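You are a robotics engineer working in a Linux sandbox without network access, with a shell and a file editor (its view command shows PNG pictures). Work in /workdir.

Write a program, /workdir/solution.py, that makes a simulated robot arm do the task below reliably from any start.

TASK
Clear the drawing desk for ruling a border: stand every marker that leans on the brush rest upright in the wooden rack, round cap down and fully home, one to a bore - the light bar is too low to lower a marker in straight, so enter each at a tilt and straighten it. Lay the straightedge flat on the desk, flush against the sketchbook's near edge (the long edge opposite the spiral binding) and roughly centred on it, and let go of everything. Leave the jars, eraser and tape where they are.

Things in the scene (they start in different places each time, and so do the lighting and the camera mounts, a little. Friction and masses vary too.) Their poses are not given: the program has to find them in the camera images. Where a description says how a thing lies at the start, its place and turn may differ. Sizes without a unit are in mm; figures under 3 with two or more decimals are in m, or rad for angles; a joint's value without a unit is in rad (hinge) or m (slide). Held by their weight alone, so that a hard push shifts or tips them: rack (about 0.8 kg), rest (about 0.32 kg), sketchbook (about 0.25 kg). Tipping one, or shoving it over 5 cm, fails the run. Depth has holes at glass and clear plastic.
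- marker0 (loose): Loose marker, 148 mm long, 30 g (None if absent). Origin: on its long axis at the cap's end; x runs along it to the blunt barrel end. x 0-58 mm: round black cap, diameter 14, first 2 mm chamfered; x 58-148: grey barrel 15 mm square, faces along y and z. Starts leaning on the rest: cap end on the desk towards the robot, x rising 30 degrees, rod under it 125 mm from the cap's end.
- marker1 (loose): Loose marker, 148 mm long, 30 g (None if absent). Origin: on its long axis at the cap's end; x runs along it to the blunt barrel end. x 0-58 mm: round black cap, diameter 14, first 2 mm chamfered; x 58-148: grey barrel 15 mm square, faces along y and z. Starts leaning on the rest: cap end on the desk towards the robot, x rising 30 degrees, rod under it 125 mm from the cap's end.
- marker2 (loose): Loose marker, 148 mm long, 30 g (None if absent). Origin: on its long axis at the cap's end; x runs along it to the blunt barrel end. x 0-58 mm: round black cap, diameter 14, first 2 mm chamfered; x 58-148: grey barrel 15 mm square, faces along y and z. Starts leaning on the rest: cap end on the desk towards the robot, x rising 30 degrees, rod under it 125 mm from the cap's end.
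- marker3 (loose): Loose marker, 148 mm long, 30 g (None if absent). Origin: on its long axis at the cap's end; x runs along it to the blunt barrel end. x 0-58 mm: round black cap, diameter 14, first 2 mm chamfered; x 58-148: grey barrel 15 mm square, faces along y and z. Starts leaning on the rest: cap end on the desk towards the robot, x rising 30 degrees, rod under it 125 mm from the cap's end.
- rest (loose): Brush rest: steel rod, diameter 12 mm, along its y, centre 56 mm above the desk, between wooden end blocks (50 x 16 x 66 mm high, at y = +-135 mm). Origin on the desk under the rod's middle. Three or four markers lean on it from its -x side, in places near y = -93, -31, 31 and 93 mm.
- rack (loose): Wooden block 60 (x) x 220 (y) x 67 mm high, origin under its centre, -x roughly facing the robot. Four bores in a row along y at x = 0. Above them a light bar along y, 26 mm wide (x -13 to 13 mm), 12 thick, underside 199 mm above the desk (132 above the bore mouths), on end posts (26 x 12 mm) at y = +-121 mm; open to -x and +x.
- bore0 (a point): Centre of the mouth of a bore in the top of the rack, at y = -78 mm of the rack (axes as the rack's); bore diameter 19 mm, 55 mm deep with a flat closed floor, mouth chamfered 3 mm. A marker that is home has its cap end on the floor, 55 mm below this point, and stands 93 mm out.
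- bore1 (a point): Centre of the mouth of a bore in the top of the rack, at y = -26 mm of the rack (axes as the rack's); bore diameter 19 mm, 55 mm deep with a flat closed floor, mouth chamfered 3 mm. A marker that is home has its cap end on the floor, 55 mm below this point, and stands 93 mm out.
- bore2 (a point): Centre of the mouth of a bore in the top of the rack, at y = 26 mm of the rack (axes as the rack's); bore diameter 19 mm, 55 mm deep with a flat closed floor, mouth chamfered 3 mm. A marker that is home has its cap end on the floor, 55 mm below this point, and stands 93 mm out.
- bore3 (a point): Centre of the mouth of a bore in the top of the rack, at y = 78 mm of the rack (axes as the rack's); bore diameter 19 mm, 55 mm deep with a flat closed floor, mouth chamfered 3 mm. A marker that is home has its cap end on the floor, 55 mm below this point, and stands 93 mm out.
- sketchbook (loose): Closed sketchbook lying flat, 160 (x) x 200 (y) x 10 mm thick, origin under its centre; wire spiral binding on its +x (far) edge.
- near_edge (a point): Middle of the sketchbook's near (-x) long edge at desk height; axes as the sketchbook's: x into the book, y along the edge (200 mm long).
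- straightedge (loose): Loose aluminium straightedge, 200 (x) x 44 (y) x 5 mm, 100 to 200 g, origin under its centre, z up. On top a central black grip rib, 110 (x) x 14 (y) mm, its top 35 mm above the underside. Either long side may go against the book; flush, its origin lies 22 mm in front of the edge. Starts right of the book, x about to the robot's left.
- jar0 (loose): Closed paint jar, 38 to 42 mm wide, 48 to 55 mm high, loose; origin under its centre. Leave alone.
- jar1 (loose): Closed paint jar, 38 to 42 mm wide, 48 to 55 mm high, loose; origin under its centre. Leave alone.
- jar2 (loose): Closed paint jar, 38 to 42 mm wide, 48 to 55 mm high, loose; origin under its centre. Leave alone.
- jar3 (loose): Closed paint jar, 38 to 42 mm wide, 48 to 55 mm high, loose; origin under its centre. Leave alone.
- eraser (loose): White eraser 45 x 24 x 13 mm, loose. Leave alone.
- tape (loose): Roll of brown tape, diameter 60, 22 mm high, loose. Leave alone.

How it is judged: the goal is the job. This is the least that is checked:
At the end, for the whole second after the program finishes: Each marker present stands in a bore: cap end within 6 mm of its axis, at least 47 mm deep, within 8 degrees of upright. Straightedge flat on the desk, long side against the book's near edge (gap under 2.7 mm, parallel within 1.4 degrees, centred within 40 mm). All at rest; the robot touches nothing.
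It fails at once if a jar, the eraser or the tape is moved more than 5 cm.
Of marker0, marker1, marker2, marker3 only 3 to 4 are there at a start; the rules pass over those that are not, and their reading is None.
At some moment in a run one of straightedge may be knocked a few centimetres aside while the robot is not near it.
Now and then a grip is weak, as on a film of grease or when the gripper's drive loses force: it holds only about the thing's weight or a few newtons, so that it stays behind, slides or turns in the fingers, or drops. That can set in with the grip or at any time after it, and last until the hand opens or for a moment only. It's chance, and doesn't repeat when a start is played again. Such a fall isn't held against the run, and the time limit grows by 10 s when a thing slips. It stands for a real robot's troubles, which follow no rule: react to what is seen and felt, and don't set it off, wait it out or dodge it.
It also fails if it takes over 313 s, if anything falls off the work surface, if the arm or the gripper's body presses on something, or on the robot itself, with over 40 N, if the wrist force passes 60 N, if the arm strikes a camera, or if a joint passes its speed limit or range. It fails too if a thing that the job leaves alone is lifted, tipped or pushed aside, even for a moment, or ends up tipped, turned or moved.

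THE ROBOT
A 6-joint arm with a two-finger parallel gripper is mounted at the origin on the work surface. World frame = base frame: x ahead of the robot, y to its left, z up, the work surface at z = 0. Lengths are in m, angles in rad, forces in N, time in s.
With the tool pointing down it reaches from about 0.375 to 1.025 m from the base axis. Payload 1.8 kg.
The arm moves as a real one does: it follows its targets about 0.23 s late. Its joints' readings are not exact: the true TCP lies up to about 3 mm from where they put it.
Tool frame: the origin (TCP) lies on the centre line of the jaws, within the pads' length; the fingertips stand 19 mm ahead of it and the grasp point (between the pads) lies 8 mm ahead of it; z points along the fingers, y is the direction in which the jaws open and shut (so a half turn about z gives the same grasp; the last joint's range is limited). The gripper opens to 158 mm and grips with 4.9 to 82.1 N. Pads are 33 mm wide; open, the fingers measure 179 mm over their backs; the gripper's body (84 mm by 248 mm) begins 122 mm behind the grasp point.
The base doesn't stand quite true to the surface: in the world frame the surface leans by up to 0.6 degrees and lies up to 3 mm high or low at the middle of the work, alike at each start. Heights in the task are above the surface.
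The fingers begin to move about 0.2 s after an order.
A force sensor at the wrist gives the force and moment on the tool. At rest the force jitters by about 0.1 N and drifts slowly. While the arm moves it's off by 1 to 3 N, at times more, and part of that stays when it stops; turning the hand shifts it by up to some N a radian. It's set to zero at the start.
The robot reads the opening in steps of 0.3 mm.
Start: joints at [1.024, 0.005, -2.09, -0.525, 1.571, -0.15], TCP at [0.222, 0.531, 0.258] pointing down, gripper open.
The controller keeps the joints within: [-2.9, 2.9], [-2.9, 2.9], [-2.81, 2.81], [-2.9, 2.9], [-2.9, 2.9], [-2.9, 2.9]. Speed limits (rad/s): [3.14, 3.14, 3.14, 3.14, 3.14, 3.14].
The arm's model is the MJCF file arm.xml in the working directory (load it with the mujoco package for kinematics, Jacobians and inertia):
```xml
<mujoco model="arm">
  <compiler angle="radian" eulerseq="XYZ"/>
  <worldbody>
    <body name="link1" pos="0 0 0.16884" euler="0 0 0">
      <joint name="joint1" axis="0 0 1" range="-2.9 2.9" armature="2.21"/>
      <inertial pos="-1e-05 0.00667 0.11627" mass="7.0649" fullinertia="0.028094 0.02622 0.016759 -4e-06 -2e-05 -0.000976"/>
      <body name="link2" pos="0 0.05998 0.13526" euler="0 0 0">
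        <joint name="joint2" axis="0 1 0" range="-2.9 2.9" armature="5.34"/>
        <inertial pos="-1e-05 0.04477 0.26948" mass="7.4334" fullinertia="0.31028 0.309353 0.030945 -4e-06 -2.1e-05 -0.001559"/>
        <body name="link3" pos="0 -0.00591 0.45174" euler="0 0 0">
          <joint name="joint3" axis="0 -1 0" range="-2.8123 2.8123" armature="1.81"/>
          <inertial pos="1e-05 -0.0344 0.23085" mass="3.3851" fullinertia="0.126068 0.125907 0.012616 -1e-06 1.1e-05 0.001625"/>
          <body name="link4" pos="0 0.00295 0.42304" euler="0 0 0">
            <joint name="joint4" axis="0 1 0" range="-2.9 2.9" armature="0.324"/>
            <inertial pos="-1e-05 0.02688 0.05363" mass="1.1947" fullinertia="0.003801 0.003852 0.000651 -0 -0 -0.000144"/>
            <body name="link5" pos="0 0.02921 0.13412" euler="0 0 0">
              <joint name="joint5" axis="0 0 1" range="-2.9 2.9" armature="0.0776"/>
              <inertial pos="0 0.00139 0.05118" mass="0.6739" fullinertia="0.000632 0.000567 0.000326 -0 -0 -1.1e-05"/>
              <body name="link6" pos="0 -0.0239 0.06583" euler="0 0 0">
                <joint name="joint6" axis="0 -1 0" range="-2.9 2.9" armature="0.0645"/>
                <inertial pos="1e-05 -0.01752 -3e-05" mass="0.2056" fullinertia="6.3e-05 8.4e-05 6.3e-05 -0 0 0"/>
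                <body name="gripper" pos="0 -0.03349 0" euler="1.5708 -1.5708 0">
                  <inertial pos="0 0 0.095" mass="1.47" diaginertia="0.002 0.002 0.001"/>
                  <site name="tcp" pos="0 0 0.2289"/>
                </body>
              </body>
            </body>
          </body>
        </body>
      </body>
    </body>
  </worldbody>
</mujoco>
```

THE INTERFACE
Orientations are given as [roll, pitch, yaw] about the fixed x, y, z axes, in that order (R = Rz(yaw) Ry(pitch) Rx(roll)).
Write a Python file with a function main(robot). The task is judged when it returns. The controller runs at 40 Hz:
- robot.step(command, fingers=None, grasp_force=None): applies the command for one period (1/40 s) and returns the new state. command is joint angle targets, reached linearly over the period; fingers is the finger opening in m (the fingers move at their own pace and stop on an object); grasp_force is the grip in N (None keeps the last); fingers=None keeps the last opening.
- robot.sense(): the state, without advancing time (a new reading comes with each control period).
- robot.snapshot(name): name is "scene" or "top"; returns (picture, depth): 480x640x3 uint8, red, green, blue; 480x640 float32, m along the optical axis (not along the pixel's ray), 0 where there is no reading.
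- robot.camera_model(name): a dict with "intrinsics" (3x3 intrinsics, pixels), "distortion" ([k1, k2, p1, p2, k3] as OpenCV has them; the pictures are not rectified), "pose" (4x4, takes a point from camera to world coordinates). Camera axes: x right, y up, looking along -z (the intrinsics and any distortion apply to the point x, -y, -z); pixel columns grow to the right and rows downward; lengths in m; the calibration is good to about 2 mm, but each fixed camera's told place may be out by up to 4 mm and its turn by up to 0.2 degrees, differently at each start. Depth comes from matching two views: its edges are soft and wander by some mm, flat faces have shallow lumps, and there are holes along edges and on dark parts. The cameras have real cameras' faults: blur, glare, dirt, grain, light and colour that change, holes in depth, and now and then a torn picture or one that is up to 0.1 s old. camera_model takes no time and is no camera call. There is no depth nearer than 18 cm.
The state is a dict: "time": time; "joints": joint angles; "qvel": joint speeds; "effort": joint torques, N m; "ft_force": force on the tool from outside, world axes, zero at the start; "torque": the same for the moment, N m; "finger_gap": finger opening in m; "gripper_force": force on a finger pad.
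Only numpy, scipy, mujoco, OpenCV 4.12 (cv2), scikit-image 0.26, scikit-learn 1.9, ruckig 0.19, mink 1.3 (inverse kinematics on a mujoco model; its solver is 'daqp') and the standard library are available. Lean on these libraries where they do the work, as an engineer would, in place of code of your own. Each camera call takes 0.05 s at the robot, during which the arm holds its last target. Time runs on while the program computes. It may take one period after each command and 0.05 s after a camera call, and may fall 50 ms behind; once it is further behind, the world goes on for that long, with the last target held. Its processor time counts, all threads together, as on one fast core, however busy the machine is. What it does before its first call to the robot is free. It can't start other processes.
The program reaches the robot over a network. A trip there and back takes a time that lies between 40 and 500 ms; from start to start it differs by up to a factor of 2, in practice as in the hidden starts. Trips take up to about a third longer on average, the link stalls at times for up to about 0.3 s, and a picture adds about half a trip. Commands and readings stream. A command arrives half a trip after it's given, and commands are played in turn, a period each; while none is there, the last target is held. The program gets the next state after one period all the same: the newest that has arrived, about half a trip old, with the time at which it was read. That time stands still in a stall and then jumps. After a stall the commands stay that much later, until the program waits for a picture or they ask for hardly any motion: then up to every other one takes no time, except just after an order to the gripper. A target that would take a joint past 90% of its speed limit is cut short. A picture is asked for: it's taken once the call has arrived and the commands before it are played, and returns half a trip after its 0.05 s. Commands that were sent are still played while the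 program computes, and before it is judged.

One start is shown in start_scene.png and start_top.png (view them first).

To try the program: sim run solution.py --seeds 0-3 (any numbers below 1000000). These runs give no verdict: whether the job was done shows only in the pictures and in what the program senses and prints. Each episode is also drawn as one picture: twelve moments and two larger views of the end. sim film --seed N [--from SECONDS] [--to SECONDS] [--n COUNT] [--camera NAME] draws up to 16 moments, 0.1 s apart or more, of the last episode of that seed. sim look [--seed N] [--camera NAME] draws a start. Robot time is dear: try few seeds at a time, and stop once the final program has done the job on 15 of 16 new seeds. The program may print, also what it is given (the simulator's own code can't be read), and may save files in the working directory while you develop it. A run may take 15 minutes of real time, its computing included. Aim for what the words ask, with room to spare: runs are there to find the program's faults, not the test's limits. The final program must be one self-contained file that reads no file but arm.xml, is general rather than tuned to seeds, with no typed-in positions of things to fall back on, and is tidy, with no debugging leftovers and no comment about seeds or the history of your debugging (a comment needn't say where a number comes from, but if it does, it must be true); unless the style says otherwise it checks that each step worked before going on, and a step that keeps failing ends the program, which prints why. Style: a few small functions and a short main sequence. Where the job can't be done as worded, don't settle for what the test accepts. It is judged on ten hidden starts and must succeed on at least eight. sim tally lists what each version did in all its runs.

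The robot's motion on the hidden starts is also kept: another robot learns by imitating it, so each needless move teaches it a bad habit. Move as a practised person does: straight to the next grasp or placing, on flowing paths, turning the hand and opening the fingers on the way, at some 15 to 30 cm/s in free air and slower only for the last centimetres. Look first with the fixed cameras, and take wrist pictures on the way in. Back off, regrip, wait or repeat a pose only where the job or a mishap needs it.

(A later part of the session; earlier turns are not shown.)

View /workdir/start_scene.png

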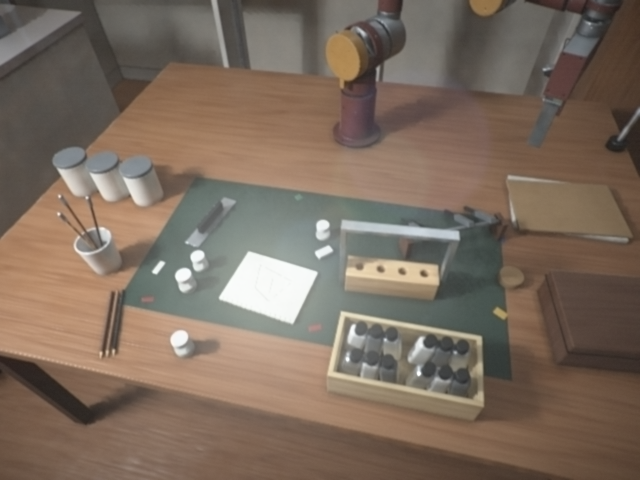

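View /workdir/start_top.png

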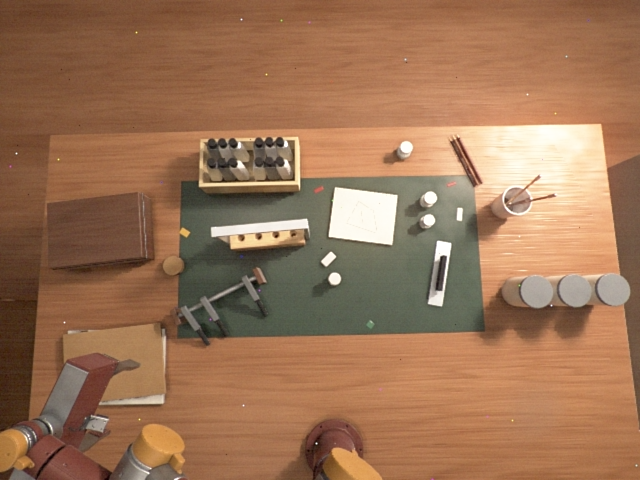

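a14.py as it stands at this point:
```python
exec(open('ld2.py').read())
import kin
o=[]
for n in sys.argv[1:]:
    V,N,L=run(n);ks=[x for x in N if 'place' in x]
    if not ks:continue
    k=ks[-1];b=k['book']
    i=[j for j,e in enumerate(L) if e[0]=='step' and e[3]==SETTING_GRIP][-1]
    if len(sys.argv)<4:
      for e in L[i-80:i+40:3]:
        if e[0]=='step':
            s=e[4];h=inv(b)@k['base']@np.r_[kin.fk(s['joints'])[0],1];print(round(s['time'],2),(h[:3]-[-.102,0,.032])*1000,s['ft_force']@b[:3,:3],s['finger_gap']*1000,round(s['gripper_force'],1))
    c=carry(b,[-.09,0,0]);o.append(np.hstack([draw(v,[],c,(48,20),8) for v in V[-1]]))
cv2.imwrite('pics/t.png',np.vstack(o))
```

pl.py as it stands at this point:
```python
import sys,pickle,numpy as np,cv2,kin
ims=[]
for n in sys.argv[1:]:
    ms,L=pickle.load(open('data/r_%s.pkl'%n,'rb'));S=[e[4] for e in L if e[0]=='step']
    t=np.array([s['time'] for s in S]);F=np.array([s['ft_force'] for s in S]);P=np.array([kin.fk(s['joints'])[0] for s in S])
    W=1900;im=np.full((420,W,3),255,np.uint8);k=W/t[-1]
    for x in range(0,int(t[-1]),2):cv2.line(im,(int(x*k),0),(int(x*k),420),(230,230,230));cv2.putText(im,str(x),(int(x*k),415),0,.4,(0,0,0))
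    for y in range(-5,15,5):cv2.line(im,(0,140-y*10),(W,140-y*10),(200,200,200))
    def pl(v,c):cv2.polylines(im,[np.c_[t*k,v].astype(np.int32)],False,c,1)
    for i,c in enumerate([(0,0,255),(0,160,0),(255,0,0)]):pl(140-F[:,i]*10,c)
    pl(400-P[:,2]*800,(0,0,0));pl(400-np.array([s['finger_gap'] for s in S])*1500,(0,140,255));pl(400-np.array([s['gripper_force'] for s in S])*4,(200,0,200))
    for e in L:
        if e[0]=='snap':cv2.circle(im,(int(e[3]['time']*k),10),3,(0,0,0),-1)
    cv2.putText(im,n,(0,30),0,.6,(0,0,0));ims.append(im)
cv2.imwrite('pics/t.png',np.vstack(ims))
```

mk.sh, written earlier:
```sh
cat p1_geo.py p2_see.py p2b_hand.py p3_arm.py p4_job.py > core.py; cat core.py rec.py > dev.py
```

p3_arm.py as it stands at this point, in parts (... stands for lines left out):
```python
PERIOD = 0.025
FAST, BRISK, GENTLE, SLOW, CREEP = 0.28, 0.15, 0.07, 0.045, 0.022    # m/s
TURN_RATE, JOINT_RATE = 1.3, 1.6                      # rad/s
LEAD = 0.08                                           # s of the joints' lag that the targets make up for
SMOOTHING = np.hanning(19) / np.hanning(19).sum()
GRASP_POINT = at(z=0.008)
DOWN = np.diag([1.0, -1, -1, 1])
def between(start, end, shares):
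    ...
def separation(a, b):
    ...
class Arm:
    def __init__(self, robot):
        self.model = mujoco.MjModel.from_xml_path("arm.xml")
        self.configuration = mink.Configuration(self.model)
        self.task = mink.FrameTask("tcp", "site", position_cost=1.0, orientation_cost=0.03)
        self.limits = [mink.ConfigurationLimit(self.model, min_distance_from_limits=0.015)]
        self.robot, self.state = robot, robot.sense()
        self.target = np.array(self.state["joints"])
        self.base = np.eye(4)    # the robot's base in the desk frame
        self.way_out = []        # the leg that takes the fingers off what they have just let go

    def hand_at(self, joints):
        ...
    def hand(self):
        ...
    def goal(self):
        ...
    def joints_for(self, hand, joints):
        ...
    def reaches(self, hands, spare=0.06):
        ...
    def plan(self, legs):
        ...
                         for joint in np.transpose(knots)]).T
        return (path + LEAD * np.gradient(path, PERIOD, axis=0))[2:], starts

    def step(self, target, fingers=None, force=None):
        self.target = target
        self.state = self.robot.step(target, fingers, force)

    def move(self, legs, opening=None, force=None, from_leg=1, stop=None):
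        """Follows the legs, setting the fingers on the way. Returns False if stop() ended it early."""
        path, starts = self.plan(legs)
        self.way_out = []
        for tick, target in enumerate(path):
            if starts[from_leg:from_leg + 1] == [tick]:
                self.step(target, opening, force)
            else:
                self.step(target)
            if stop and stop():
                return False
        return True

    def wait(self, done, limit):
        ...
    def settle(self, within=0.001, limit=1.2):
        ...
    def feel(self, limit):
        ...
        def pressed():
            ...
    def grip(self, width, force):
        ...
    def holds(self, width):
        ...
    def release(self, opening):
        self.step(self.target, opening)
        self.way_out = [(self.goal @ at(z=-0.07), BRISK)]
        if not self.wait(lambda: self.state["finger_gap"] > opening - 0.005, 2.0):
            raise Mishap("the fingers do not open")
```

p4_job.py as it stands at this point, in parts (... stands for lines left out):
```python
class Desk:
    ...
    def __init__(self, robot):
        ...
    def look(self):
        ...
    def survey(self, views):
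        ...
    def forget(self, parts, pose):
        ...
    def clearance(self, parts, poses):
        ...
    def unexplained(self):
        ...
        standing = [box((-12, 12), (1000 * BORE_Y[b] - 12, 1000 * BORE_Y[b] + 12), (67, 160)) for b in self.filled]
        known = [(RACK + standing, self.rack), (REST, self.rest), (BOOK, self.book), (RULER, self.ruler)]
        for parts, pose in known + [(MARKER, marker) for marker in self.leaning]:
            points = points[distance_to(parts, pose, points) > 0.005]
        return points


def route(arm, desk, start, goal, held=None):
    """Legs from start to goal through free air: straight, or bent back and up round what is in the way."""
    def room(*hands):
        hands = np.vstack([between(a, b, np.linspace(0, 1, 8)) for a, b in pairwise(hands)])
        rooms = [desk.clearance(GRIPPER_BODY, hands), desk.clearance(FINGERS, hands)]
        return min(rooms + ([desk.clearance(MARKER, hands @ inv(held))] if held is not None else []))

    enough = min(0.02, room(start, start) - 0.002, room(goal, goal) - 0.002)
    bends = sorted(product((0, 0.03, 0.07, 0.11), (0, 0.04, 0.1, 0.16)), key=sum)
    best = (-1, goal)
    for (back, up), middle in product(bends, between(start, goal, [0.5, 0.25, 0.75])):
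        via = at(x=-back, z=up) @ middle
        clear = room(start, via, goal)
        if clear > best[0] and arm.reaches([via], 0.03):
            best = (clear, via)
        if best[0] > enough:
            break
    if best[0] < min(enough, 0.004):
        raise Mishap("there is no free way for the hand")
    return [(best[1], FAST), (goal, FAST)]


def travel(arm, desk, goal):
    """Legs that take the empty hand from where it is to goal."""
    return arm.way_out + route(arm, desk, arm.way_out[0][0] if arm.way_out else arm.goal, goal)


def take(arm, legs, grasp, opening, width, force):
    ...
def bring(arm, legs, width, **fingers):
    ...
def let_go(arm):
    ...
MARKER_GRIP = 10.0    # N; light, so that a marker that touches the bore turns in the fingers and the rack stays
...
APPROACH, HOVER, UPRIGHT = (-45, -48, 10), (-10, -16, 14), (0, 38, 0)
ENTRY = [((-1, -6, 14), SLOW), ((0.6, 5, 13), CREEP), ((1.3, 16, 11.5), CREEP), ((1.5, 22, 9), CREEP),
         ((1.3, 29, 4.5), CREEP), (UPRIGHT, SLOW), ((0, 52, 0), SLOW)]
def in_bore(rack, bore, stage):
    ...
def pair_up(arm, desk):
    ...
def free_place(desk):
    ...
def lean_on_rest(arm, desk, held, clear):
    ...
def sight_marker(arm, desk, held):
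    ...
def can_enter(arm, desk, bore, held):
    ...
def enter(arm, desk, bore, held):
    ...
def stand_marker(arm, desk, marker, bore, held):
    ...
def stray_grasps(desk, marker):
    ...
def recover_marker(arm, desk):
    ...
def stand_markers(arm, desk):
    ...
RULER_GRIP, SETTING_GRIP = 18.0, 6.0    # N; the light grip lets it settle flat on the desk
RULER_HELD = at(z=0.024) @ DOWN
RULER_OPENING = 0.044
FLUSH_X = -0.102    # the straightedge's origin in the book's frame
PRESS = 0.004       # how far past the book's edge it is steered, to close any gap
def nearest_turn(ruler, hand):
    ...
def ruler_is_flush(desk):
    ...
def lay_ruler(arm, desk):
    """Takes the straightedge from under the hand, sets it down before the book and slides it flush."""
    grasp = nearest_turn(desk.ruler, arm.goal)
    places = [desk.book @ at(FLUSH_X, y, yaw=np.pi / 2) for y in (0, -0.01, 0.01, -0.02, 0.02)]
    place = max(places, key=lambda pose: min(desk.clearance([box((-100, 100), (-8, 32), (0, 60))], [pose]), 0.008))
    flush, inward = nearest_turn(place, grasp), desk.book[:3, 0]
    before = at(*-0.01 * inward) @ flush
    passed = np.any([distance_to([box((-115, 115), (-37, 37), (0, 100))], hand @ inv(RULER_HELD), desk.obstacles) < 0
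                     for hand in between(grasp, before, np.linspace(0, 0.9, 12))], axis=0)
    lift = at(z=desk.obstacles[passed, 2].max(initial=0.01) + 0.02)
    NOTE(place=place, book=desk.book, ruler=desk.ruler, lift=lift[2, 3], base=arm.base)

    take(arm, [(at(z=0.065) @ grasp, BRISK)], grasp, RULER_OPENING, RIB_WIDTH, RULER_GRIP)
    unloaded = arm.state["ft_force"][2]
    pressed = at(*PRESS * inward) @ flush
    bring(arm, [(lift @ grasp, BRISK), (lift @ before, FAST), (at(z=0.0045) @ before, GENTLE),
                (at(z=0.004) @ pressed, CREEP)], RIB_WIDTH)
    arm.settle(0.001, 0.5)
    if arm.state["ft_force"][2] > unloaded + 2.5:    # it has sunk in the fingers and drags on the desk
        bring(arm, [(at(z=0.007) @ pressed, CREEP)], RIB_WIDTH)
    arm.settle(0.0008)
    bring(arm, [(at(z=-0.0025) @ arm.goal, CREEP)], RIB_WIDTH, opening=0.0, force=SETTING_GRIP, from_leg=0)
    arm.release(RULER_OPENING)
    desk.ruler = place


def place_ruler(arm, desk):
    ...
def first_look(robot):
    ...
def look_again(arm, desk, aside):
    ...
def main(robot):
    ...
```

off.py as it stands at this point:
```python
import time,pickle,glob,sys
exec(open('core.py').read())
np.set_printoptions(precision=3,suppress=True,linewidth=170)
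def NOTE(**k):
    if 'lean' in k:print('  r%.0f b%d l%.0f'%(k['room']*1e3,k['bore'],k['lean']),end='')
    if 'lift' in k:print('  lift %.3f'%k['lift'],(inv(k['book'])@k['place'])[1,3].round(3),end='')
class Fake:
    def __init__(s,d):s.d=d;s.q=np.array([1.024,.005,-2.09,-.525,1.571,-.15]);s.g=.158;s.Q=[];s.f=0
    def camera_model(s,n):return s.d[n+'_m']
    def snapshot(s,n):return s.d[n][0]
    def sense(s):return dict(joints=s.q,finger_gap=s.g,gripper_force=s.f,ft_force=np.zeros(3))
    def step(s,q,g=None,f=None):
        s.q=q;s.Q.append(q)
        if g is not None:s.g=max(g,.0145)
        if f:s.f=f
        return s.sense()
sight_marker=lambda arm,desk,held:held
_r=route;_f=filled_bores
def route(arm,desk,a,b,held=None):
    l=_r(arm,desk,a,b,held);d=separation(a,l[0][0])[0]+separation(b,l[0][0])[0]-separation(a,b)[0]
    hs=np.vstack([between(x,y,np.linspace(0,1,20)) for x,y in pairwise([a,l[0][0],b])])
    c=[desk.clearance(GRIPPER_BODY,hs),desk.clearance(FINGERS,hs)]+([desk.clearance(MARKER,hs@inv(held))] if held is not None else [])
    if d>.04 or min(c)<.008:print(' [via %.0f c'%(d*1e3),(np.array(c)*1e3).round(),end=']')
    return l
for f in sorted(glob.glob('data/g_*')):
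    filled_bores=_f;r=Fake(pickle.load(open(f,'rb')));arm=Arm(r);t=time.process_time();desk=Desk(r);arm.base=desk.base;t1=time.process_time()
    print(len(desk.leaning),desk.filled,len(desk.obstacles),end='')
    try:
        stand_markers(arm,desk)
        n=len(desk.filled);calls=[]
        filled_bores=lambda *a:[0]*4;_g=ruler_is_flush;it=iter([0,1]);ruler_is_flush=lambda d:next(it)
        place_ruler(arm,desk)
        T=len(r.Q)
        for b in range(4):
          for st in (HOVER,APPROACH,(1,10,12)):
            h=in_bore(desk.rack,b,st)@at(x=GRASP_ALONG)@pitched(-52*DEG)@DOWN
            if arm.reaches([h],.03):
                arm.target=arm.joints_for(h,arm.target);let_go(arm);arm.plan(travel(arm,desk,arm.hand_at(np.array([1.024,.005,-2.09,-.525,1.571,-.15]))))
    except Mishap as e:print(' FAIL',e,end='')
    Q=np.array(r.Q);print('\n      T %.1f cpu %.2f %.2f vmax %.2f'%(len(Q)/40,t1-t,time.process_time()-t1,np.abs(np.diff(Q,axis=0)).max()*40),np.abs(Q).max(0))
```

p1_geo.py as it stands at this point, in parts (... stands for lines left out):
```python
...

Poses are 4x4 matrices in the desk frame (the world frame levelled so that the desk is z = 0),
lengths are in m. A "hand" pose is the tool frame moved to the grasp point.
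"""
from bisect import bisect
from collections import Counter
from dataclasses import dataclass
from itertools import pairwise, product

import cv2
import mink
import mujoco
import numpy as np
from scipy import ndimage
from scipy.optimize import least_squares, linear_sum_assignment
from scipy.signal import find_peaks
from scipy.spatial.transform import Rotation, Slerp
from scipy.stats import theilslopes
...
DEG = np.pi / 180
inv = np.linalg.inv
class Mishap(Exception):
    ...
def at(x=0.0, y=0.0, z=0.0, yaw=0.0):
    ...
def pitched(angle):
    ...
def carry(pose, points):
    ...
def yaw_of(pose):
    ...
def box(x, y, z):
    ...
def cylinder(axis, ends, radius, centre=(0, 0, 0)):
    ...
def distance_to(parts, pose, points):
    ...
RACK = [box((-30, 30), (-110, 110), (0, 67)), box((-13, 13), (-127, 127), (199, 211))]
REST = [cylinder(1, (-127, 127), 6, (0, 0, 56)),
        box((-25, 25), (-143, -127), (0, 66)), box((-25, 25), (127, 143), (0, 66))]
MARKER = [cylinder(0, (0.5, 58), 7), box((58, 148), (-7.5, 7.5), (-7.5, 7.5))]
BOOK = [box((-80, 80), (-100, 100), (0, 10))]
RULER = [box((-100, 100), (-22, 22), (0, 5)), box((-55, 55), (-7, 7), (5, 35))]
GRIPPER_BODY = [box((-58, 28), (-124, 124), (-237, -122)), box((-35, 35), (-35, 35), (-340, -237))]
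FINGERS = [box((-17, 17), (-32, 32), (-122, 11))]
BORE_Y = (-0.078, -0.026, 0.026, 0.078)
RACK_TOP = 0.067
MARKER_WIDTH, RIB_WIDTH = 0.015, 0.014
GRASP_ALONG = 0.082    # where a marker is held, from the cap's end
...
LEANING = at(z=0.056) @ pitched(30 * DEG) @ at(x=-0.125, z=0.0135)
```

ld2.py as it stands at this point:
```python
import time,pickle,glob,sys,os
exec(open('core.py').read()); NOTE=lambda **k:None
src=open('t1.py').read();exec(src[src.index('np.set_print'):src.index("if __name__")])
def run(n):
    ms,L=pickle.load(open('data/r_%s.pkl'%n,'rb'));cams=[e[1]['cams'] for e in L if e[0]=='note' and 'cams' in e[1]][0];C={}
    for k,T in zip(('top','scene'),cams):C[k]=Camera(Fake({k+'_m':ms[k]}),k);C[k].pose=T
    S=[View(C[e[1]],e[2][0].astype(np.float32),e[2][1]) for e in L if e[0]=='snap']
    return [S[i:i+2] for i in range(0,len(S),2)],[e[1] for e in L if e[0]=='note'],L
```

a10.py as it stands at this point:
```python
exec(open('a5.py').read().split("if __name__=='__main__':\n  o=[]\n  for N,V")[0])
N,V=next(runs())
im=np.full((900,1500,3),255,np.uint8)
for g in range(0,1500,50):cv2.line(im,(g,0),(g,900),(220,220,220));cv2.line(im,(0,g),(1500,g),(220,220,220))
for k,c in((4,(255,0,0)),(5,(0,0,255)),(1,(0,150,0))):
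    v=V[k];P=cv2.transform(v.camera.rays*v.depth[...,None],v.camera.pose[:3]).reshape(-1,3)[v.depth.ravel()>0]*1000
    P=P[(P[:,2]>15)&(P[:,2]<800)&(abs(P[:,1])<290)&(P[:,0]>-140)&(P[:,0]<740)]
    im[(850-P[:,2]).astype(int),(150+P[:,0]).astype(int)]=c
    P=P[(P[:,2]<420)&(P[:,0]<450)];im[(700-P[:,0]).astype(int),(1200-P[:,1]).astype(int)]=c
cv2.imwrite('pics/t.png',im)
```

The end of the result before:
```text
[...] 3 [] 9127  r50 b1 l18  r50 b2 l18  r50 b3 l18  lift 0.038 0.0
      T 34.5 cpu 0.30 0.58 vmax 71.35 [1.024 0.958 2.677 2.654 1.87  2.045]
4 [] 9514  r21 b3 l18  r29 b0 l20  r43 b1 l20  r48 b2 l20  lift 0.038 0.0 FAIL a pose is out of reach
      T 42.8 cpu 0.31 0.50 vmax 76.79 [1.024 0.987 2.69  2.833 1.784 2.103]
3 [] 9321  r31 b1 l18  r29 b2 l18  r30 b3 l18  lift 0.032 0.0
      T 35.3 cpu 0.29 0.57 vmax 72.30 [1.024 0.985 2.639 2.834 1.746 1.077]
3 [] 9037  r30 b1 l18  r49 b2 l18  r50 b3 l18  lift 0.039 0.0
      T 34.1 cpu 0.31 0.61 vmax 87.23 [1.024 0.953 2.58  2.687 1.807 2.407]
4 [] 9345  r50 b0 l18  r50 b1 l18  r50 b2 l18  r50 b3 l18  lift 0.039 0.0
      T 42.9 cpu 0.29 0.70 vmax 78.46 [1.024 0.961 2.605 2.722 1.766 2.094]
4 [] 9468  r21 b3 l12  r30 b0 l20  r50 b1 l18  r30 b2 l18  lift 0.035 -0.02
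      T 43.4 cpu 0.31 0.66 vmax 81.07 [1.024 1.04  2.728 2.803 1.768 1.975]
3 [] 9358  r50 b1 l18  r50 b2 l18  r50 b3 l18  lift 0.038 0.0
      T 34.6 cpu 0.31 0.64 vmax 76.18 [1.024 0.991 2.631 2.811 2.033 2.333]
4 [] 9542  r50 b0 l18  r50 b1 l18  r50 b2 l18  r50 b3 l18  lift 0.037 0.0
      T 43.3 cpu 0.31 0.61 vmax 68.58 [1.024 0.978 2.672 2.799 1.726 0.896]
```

```bash
cd /workdir; python - <<'E'
s=open('p3_arm.py').read()
s=s.replace('''        self.way_out = []        # the leg that takes the fingers off what they have just let go
''','''        self.just_let_go = False
''').replace("        self.way_out = []\n","        self.just_let_go = False\n").replace("        self.way_out = [(self.goal @ at(z=-0.07), BRISK)]\n","        self.just_let_go = True\n")
open('p3_arm.py','w').write(s)
s=open('p4_job.py').read()
s=s.replace('''    """Legs that take the empty hand from where it is to goal."""
    return arm.way_out + route(arm, desk, arm.way_out[0][0] if arm.way_out else arm.goal, goal)
''','''    """Legs that take the empty hand to goal, first backing the fingers off what they have just let go."""
    if not arm.just_let_go:
        return route(arm, desk, arm.goal, goal)
    backed = [arm.goal @ at(z=-back) @ pitched(steeper * DEG) for back in (0.07, 0.035, 0) for steeper in (0, 12, 24)]
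    start = next((hand for hand in backed if arm.reaches([hand], 0.03)), arm.goal)
    return [(start, BRISK), *route(arm, desk, start, goal)]
''')
open('p4_job.py','w').write(s)
E
sh mk.sh; python - <<'E'
exec(open('core.py').read())
h=at(x=GRASP_ALONG)@pitched(-48*DEG)@DOWN;h=in_bore(at(),0,HOVER)@h;print(h[:3,2],(h@pitched(12*DEG))[:3,2])
E
OPENBLAS_NUM_THREADS=1 python off.py | grep -v ' T '
```

```text
[ 0.82903757  0.         -0.5591929 ] [ 0.69465837  0.         -0.7193398 ]
3 [] 9151  r41 b0 l18  r44 b1 l18  r47 b2 l18  lift 0.039 0.0
4 [] 9640  r42 b0 l18  r28 b1 l18  r26 b2 l18  r25 b3 l18  lift 0.041 -0.01
3 [] 9120  r50 b1 l18  r50 b2 l18  r50 b3 l18  lift 0.034 0.0
4 [] 9175  r50 b0 l18  r49 b1 l18  r41 b2 l18  r40 b3 l18  lift 0.032 -0.0
4 [] 9413  r27 b0 l18  r23 b1 l16  r23 b2 l16  r23 b3 l16  lift 0.031 0.0
3 [] 9318  r50 b1 l18  r50 b2 l18  r50 b3 l18  lift 0.036 0.0
3 [] 9240  r33 b1 l22  r38 b2 l22  r50 b3 l22 [via 49 c [41.  8.]] [via 80 c [50. 20. 39.]]  lift 0.030 0.0 FAIL a pose is out of reach
3 [] 9435  r25 b1 l18  r27 b2 l18  r27 b3 l18  lift 0.037 0.0
3 [] 9127  r50 b1 l18  r50 b2 l18  r50 b3 l18  lift 0.038 0.0
4 [] 9514  r21 b3 l18  r29 b0 l20  r43 b1 l20  r48 b2 l20  lift 0.038 0.0 FAIL a pose is out of reach
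3 [] 9321  r31 b1 l18  r29 b2 l18  r30 b3 l18  lift 0.032 0.0
3 [] 9037  r30 b1 l18  r49 b2 l18  r50 b3 l18  lift 0.039 0.0
4 [] 9345  r50 b0 l18  r50 b1 l18  r50 b2 l18  r50 b3 l18  lift 0.039 0.0
4 [] 9468  r21 b3 l12  r30 b0 l20  r50 b1 l18  r30 b2 l18  lift 0.035 -0.02
3 [] 9358  r50 b1 l18  r50 b2 l18  r50 b3 l18  lift 0.038 0.0
4 [] 9542  r50 b0 l18  r50 b1 l18  r50 b2 l18  r50 b3 l18  lift 0.037 0.0
```

```bash
cd /workdir; python - <<'E'
s=open('p4_job.py').read()
a=s.index("def route(");b=s.index("def travel(")
s=s[:a]+'''def route(arm, desk, start, goal, held=None):
    """Legs from start to goal through free air: straight, or bent round what is in the way."""
    def room(hands):
        rooms = [desk.clearance(GRIPPER_BODY, hands), desk.clearance(FINGERS, hands)]
        return min(rooms + ([] if held is None else [desk.clearance(MARKER, hands @ inv(held))]))

    enough = min(0.02, room(np.array([start, goal])) - 0.002)
    bends = sorted(product((0, 0.03, 0.07, 0.11, -0.08), (0, 0.04, 0.1, 0.16)), key=lambda bend: np.hypot(*bend))
    most, best = -1, None
    for (back, up), middle in product(bends, between(start, goal, [0.5, 0.25, 0.75])):
        via = at(x=-back, z=up) @ middle
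        hands = np.vstack([between(a, b, np.arange(1, 8) / 7) for a, b in ((start, via), (via, goal))])
        clear = room(hands)
        if clear > most and arm.reaches(hands[1:-2:2], 0.02):
            most, best = clear, via
        if most > enough:
            break
    if most < min(enough, 0.004):
        raise Mishap("there is no free way for the hand")
    return [(best, FAST), (goal, FAST)]


'''+s[b:]
open('p4_job.py','w').write(s)
E
sed -i 's/from itertools import pairwise, product/from itertools import product/' p1_geo.py; sed -i '1s/$/;from itertools import pairwise/' off.py
sh mk.sh;OPENBLAS_NUM_THREADS=1 python off.py | paste - - | cut -c1-260
```

```text
3 [] 9151  r41 b0 l18  r44 b1 l18  r47 b2 l18  lift 0.039 0.0	      T 34.1 cpu 0.31 0.65 vmax 67.05 [1.024 0.959 2.512 2.674 1.755 1.155]
4 [] 9640  r42 b0 l18  r28 b1 l18  r26 b2 l18  r25 b3 l18  lift 0.041 -0.01	      T 43.2 cpu 0.30 0.62 vmax 79.25 [1.024 0.945 2.519 2.661 1.749 2.129]
3 [] 9120  r50 b1 l18  r50 b2 l18  r50 b3 l18  lift 0.034 0.0	      T 33.9 cpu 0.28 0.90 vmax 84.21 [1.024 0.95  2.54  2.699 1.785 2.203]
4 [] 9175  r50 b0 l18  r49 b1 l18  r41 b2 l18  r40 b3 l18  lift 0.032 -0.0	      T 42.0 cpu 0.30 0.60 vmax 64.84 [1.024 0.958 2.531 2.656 1.879 1.24 ]
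4 [] 9413  r27 b0 l18  r23 b1 l16  r23 b2 l16  r23 b3 l16  lift 0.031 0.0	      T 43.3 cpu 0.29 0.63 vmax 69.59 [1.024 1.004 2.604 2.826 1.886 0.912]
3 [] 9318  r50 b1 l18  r50 b2 l18  r50 b3 l18  lift 0.036 0.0	      T 34.0 cpu 0.29 0.58 vmax 63.94 [1.024 0.953 2.516 2.678 1.788 0.808]
3 [] 9240  r33 b1 l22  r38 b2 l22  r50 b3 l22 [via 49 c [41.  8.]] [via 80 c [50. 20. 39.]]  lift 0.030 0.0	      T 34.8 cpu 0.29 1.09 vmax 74.27 [1.024 0.934 2.723 2.816 1.979 0.908]
3 [] 9435  r25 b1 l18  r27 b2 l18  r27 b3 l18  lift 0.037 0.0	      T 34.8 cpu 0.29 0.58 vmax 89.25 [1.024 0.948 2.638 2.629 1.834 2.48 ]
3 [] 9127  r50 b1 l18  r50 b2 l18  r50 b3 l18  lift 0.038 0.0	      T 34.5 cpu 0.29 0.53 vmax 71.35 [1.024 0.958 2.677 2.654 1.87  2.045]
4 [] 9514  r21 b3 l18  r29 b0 l20  r43 b1 l20  r48 b2 l20  lift 0.038 0.0	      T 43.0 cpu 0.30 0.71 vmax 76.79 [1.024 0.987 2.69  2.833 1.784 2.103]
3 [] 9321  r31 b1 l18  r29 b2 l18  r30 b3 l18  lift 0.032 0.0	      T 35.3 cpu 0.28 0.62 vmax 72.30 [1.024 0.985 2.639 2.834 1.746 1.077]
3 [] 9037  r30 b1 l18  r49 b2 l18  r50 b3 l18  lift 0.039 0.0	      T 34.1 cpu 0.29 0.56 vmax 87.23 [1.024 0.953 2.58  2.687 1.807 2.407]
4 [] 9345  r50 b0 l18  r50 b1 l18  r50 b2 l18  r50 b3 l18  lift 0.039 0.0	      T 42.9 cpu 0.28 0.65 vmax 78.46 [1.024 0.961 2.605 2.722 1.766 2.094]
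4 [] 9468  r21 b3 l12  r30 b0 l20  r50 b1 l18  r30 b2 l18  lift 0.035 -0.02	      T 43.4 cpu 0.30 0.61 vmax 81.07 [1.024 1.04  2.728 2.803 1.768 1.975]
3 [] 9358  r50 b1 l18  r50 b2 l18  r50 b3 l18  lift 0.038 0.0	      T 34.6 cpu 0.29 0.82 vmax 76.18 [1.024 0.991 2.631 2.811 2.033 2.333]
4 [] 9542  r50 b0 l18  r50 b1 l18  r50 b2 l18  r50 b3 l18  lift 0.037 0.0	      T 43.3 cpu 0.29 0.58 vmax 68.58 [1.024 0.978 2.672 2.799 1.726 0.896]
```

```bash
cd /workdir; python - <<'E'
s=open('p3_arm.py').read()
s=s.replace("force=None, from_leg=1, stop=None","force=None, stop=None").replace('''        self.just_let_go = False
        for tick, target in enumerate(path):
            if starts[from_leg:from_leg + 1] == [tick]:''','''        clear = starts[1] if self.just_let_go and len(legs) > 1 else 0
        self.just_let_go = False
        for tick, target in enumerate(path):
            if tick == clear:''').replace("setting the fingers on the way. Returns","setting the fingers once they are clear. Returns")
open('p3_arm.py','w').write(s)
s=open('p4_job.py').read().replace(", from_leg=0","");open('p4_job.py','w').write(s)
E
sh mk.sh; mv data/r_* data/old; sed 's/INJECT=None/INJECT=((1,),(1.3,2.9),(10,),0.022)/' dev.py > inj.py; sim run inj.py --seeds 5-8 | grep -v drawn
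```

```text
seed 5: ran (61.39 s, 1.23 s of it while the program computed)
  peaks (forces smoothed over 0.04 s; joint_speed as a share of its limit): {'wrist_N': 3.45, 'joint_speed': 0.51}
  printed:
    data/r_462864.pkl
    inject in 2.525 10
    what the hand carried slipped out of the fingers
     t15.5 slip [-0.94  1.4  -0.28 -0.05] solid 0.66 [67 64 72 68 61 43 58]
     t25.5 slip [-3.09 -0.35  0.37 -0.26] solid 0.65 [68 64 60 59 50 36 61]
     t35.5 slip [-2.31 -0.42  0.12 -0.15] solid 0.66 [74 69 68 65 54 44 60]
     t45.4 slip [-1.76  0.18  0.64 -0.11] solid 0.72 [72 62 70 71 46 59 70]
     t52.3 flush [ -57.46 -187.66    0.  ] 55.32 book moved []
     t59.7 flush [ 0.29 -5.69  0.  ] 2.0 book moved [array([ 3.28, -1.18])]
    Done: the markers are in the rack and the straightedge lies against the book.
seed 6: ran (15.29 s, 2.54 s of it while the program computed)
  peaks (forces smoothed over 0.04 s; joint_speed as a share of its limit): {'wrist_N': 3.63, 'joint_speed': 0.52}
  printed:
    data/r_490922.pkl
    inject in 2.075 10
    what the hand carried slipped out of the fingers
     t9.7 stray [0.53 0.05 0.01] [ 0.18 -0.98  0.  ] 0
      rooms 0 []
    a fallen marker lies where the hand cannot get at it
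     t9.7 stray [0.53 0.05 0.01] [ 0.18 -0.98  0.  ] 0
      rooms 0 []
    a fallen marker lies where the hand cannot get at it
     t9.7 stray [0.53 0.05 0.01] [ 0.19 -0.98  0.  ] 0
      rooms 0 []
    a fallen marker lies where the hand cannot get at it
     t9.7 stray [0.53 0.04 0.01] [ 0.19 -0.98  0.  ] 0
      rooms 0 []
    a fallen marker lies where the hand cannot get at it
     t9.7 stray [0.53 0.05 0.01] [ 0.17 -0.99  0.  ] 0
      rooms 0 []
    a fallen marker lies where the hand cannot get at it
     t9.7 stray [0.53 0.05 0.01] [ 0.18 -0.98  0.  ] 0
      rooms 0 []
    a fallen marker lies where the hand cannot get at it
    Giving up: the step above keeps failing.
seed 7: ran (64.43 s, 1.5 s of it while the program computed)
  peaks (forces smoothed over 0.04 s; joint_speed as a share of its limit): {'wrist_N': 5.48, 'joint_speed': 0.52}
  printed:
    data/r_451176.pkl
    inject in 2.35 10
    what the hand carried slipped out of the fingers
     t9.7 stray [0.64 0.09 0.01] [-1.   -0.08  0.  ] 0
      rooms 53 [5.7 6.  6. ]
      grasp [82.  0.  8.] [ 0.  0. -1.]
     t28.4 slip [-2.6   0.22  0.55 -0.09] solid 0.63 [38 54 49 52 34 51 41]
     t38.4 slip [-2.29  0.26 -1.72 -0.4 ] solid 0.62 [49 51 57 51 33 56 55]
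     t48.5 slip [ 1.75 -1.29 -1.05 -0.05] solid 0.71 [51 50 53 28 25 58 51]
     t55.2 flush [ -11.47 -182.93    0.  ] 52.69 book moved []
     t62.6 flush [-0.68  0.06  0.  ] -0.1 book moved [array([ 5.4 , -0.32])]
    Done: the markers are in the rack and the straightedge lies against the book.
seed 8: ran (63.77 s, 2.59 s of it while the program computed)
  peaks (forces smoothed over 0.04 s; joint_speed as a share of its limit): {'wrist_N': 24.3, 'joint_speed': 0.51}
  printed:
    data/r_484933.pkl
    inject in 1.525 10
    what the hand carried slipped out of the fingers
     t8.0 stray [0.42 0.17 0.01] [0.74 0.31 0.6 ] 0
      rooms 72 [-1.88 -0.6  -0.6 ]
      grasp [120.   0.  13.] [ 0.23  0.27 -0.94]
     t19.3 stray [0.35 0.23 0.01] [1.   0.01 0.  ] 0
      rooms 60 [4.55 5.55 5.55]
      grasp [100.   0.   8.] [ 0.  0. -1.]
     t29.0 stray [0.35 0.27 0.  ] [0.69 0.68 0.24] 0
      rooms 72 [-2.7  -2.31 -2.31]
      grasp [70.  0. 13.] [-0.14  0.04 -0.99]
     t37.4 stray [0.38 0.18 0.  ] [0.99 0.13 0.11] 0
      rooms 59 [5.7 6.  6. ]
      grasp [82.  0.  8.] [ 0.11  0.02 -0.99]
     t46.8 stray [0.3  0.37 0.01] [1.   0.06 0.  ] 0
      rooms 72 [5.7 6.  6. ]
      grasp [82.  0.  8.] [ 0.  0. -1.]
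     t55.2 stray [0.32 0.35 0.  ] [0.98 0.17 0.14] 0
      rooms 72 [5.14 5.7  5.7 ]
      grasp [70.  0.  8.] [ 0.14  0.02 -0.99]
    Giving up: the step above keeps failing.
4 run
```

```bash
cd /workdir; cat > a15.py <<'E'
exec(open('ld2.py').read())
o=[]
for n in sys.argv[1:]:
    ms,L=pickle.load(open('data/r_%s.pkl'%n,'rb'));S=[e for e in L if e[0]=='snap']
    r=Fake({'top_m':ms['top'],'scene_m':ms['scene'],'top':[S[0][2]],'scene':[S[1][2]]});d=Desk(r);k=0
    for e in L:
        if e[0]=='snap':r.d[e[1]]=[e[2]]
        if e[0]=='note' and 'stray' in e[1] and k<(6 if n=='484933' else 1):
            k+=1;d.survey(d.look());P=d.unexplained()
            try:m=fallen_marker(d.views,P)
            except Mishap as x:print(x);m=e[1]['stray']
            print(n,len(d.leaning),m[:3,3]*1000,(m[:3,0]*100),[len(stray_grasps(d,m)) for _ in [d.forget(MARKER,m)]])
            c=carry(m,[.07,0,0]);th=[(MARKER,m)]+[(MARKER,x) for x in d.leaning]
            h=height_map(P);i=((c[:2]-WINDOW[0])/CELL).astype(int);h=np.pad(h,40,constant_values=np.nan)[i[0]+10:i[0]+70,i[1]+10:i[1]+70][::-1,::-1]
            hc=cv2.applyColorMap(np.clip(np.nan_to_num(h)/.1*255,0,255).astype(np.uint8),cv2.COLORMAP_TURBO);hc[np.isnan(h)]=0
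            o.append(np.hstack([draw(v,th,c,(40,40),4) for v in d.views]+[cv2.resize(hc,(320,320),interpolation=0)]))
o+=[o[0]*0]*(len(o)%2)
cv2.imwrite('pics/t.png',np.vstack([np.hstack(o[i:i+2]) for i in range(0,len(o),2)]))
E
python a15.py 490922 451176 484933
```

View /workdir/pics/t.png

```text
490922 2 [533.5  49.1   7.5] [ 18.1 -98.3   0. ] [0]
451176 2 [636.5  87.8   7.5] [-99.7  -8.2   0. ] [53]
484933 3 [416.1 167.8   5.8] [73.5 31.  60.3] [72]
484933 3 [347.8 228.9   7.5] [100.    1.5   0. ] [60]
484933 2 [351.7 265.9   2. ] [69.1 68.2 24.1] [72]
484933 0 [376.1 180.4   3.9] [98.6 13.  10.8] [59]
484933 0 [300.3 367.2   7.5] [99.8  6.1  0. ] [72]
484933 0 [323.  349.8   1.1] [97.5 17.4 13.8] [72]
```

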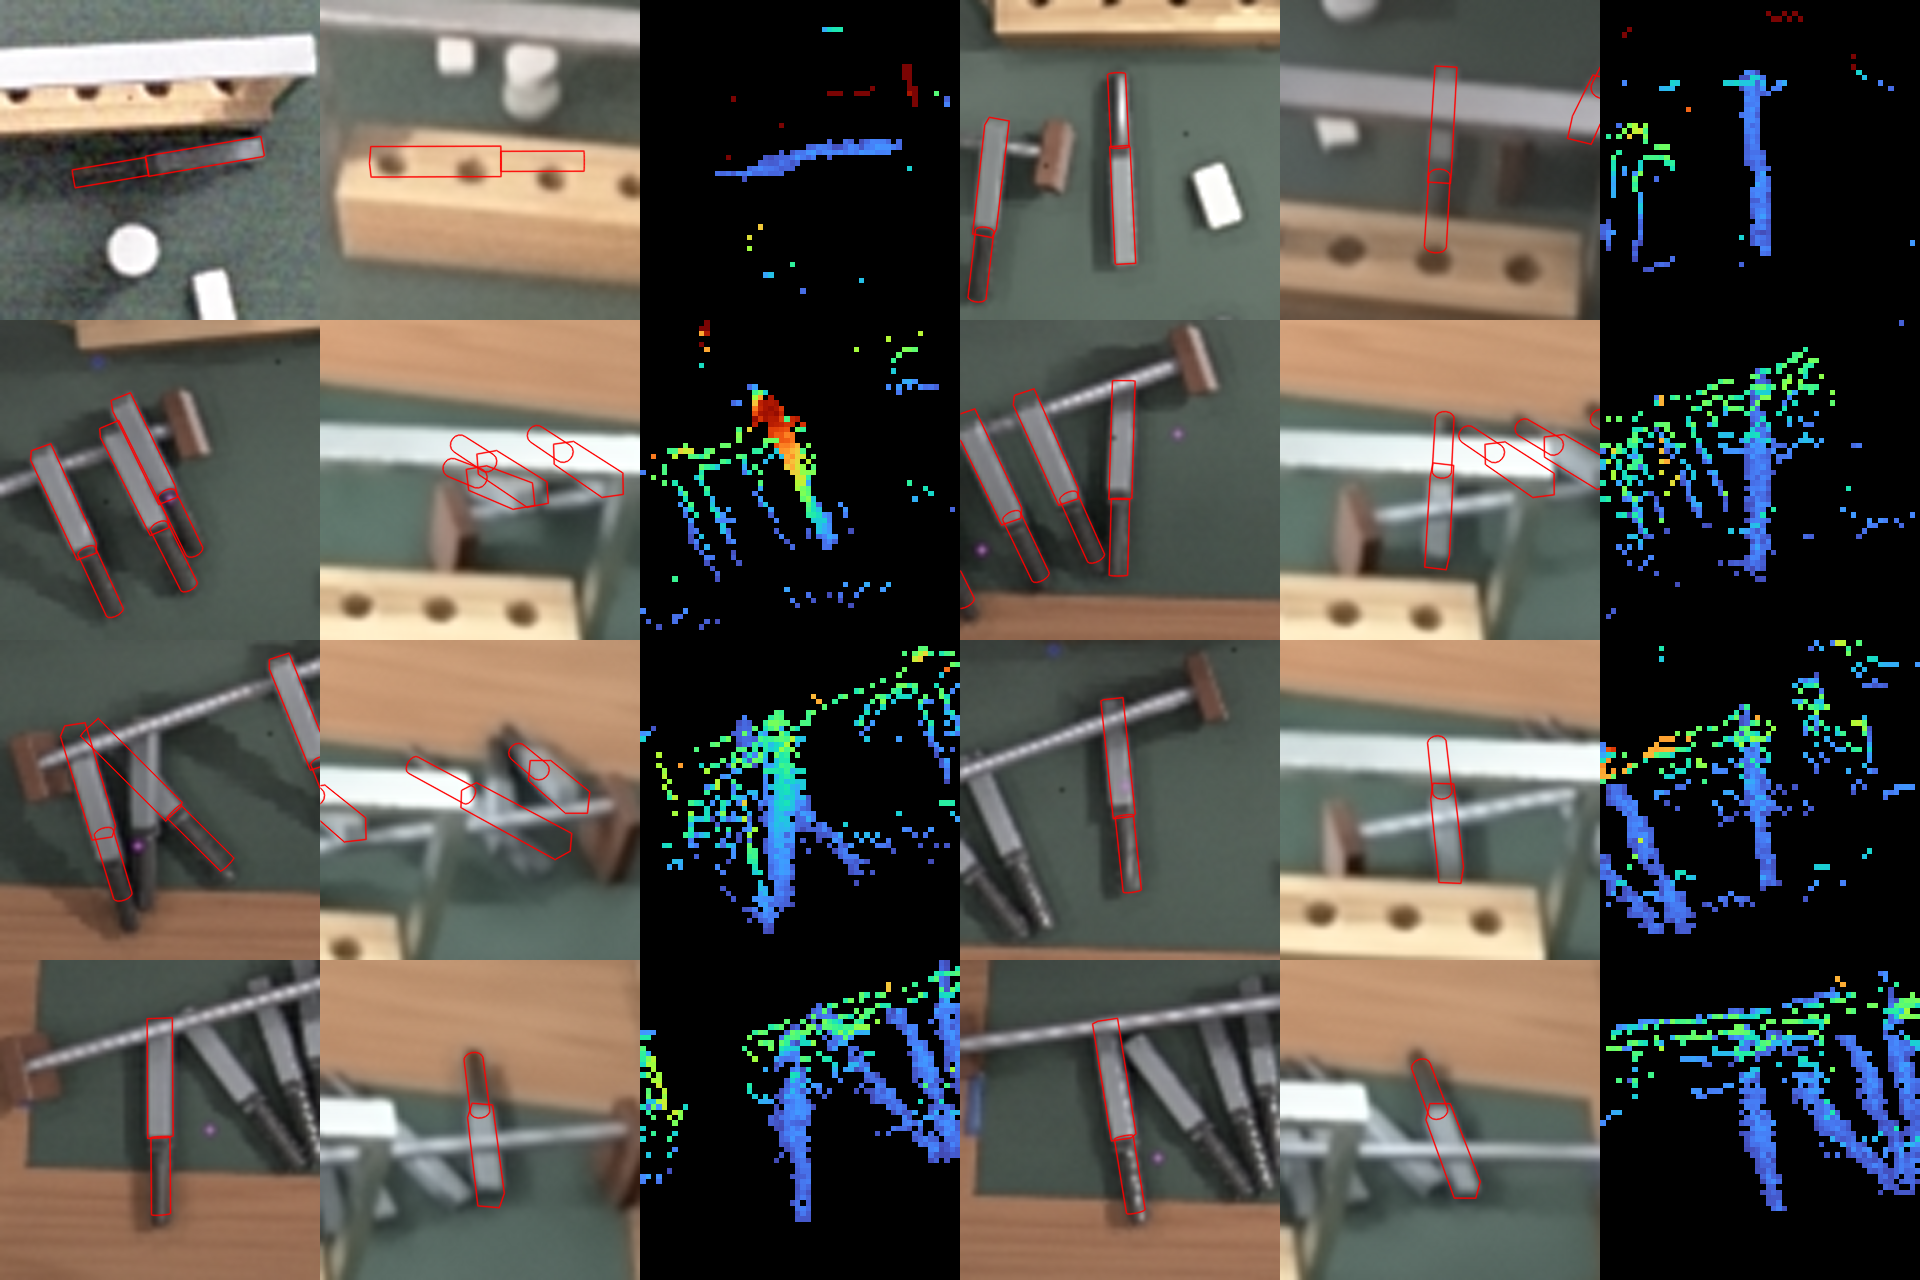

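```bash
cd /workdir; sim film --seed 8 --from 10.5 --to 17 --n 12 --camera top; python a14.py 462864 451176 454713x 2>/dev/null | tail -1; cat > a16.py <<'E'
exec(open('ld2.py').read())
o=[]
for n in sys.argv[1:]:
    V,N,L=run(n);k=[x for x in N if 'place' in x][-1];b=[x for x in N if 'book2' in x][-1]['book2']
    r0=find_ruler([V[0][0]],V[0][0].cloud()[V[0][0].cloud()[:,2]>.06]);P=V[0][0].cloud();P=P[(P[:,2]>.01)&(distance_to([box((-100,100),(-22,22),(0,35))],r0,P)>.008)]
    r=find_ruler(V[-1],P);c=carry(b,[-.09,0,0]);print(n,dd(b,r),dd(k['book'],b),dd(k['place'],r))
    o.append(np.hstack([draw(v,th,c,(48,18),5) for v in V[-1] for th in([],[(RULER,r),(BOOK,b)])]))
cv2.imwrite('pics/t.png',np.vstack(o))
E
python a16.py 462864 451176
```

View /workdir/pics/t.png

```text
picture: /workdir/pics/part_0_8.png
462864 [-101.7   -5.7  -88. ] [ 3.3 -1.2 -0.7] [  -5.6   -3.5 -178.7]
451176 [-102.7    0.1  -90.1] [ 5.4 -0.3 -0.4] [  0.5  -4.7 179.5]
```

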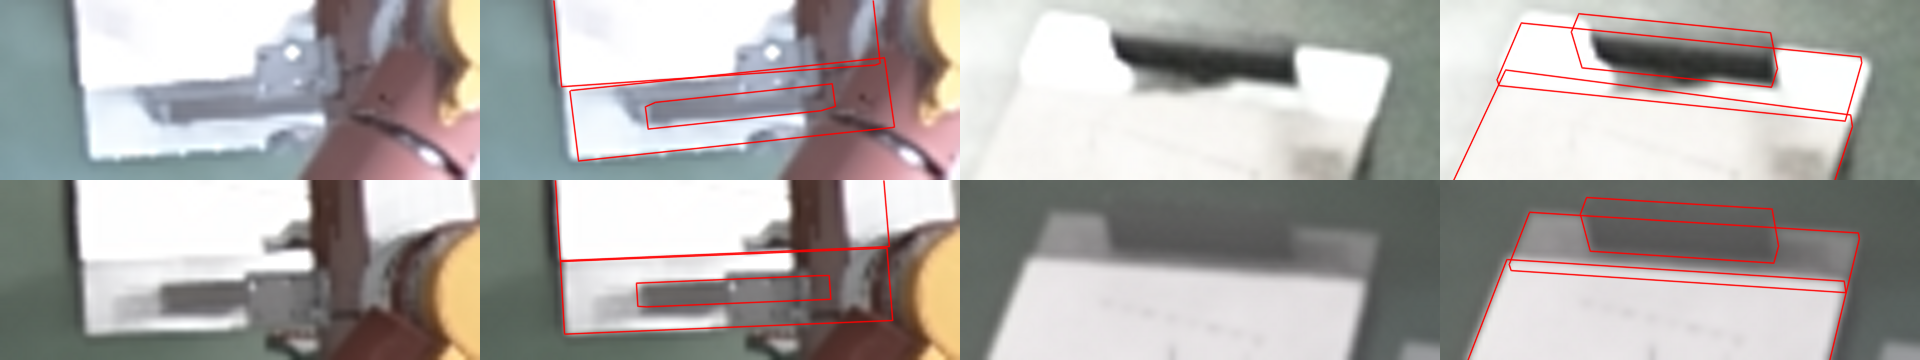

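View /workdir/pics/part_0_8.png

```bash
cd /workdir; python pl.py 484933 451176
```

View /workdir/pics/t.png

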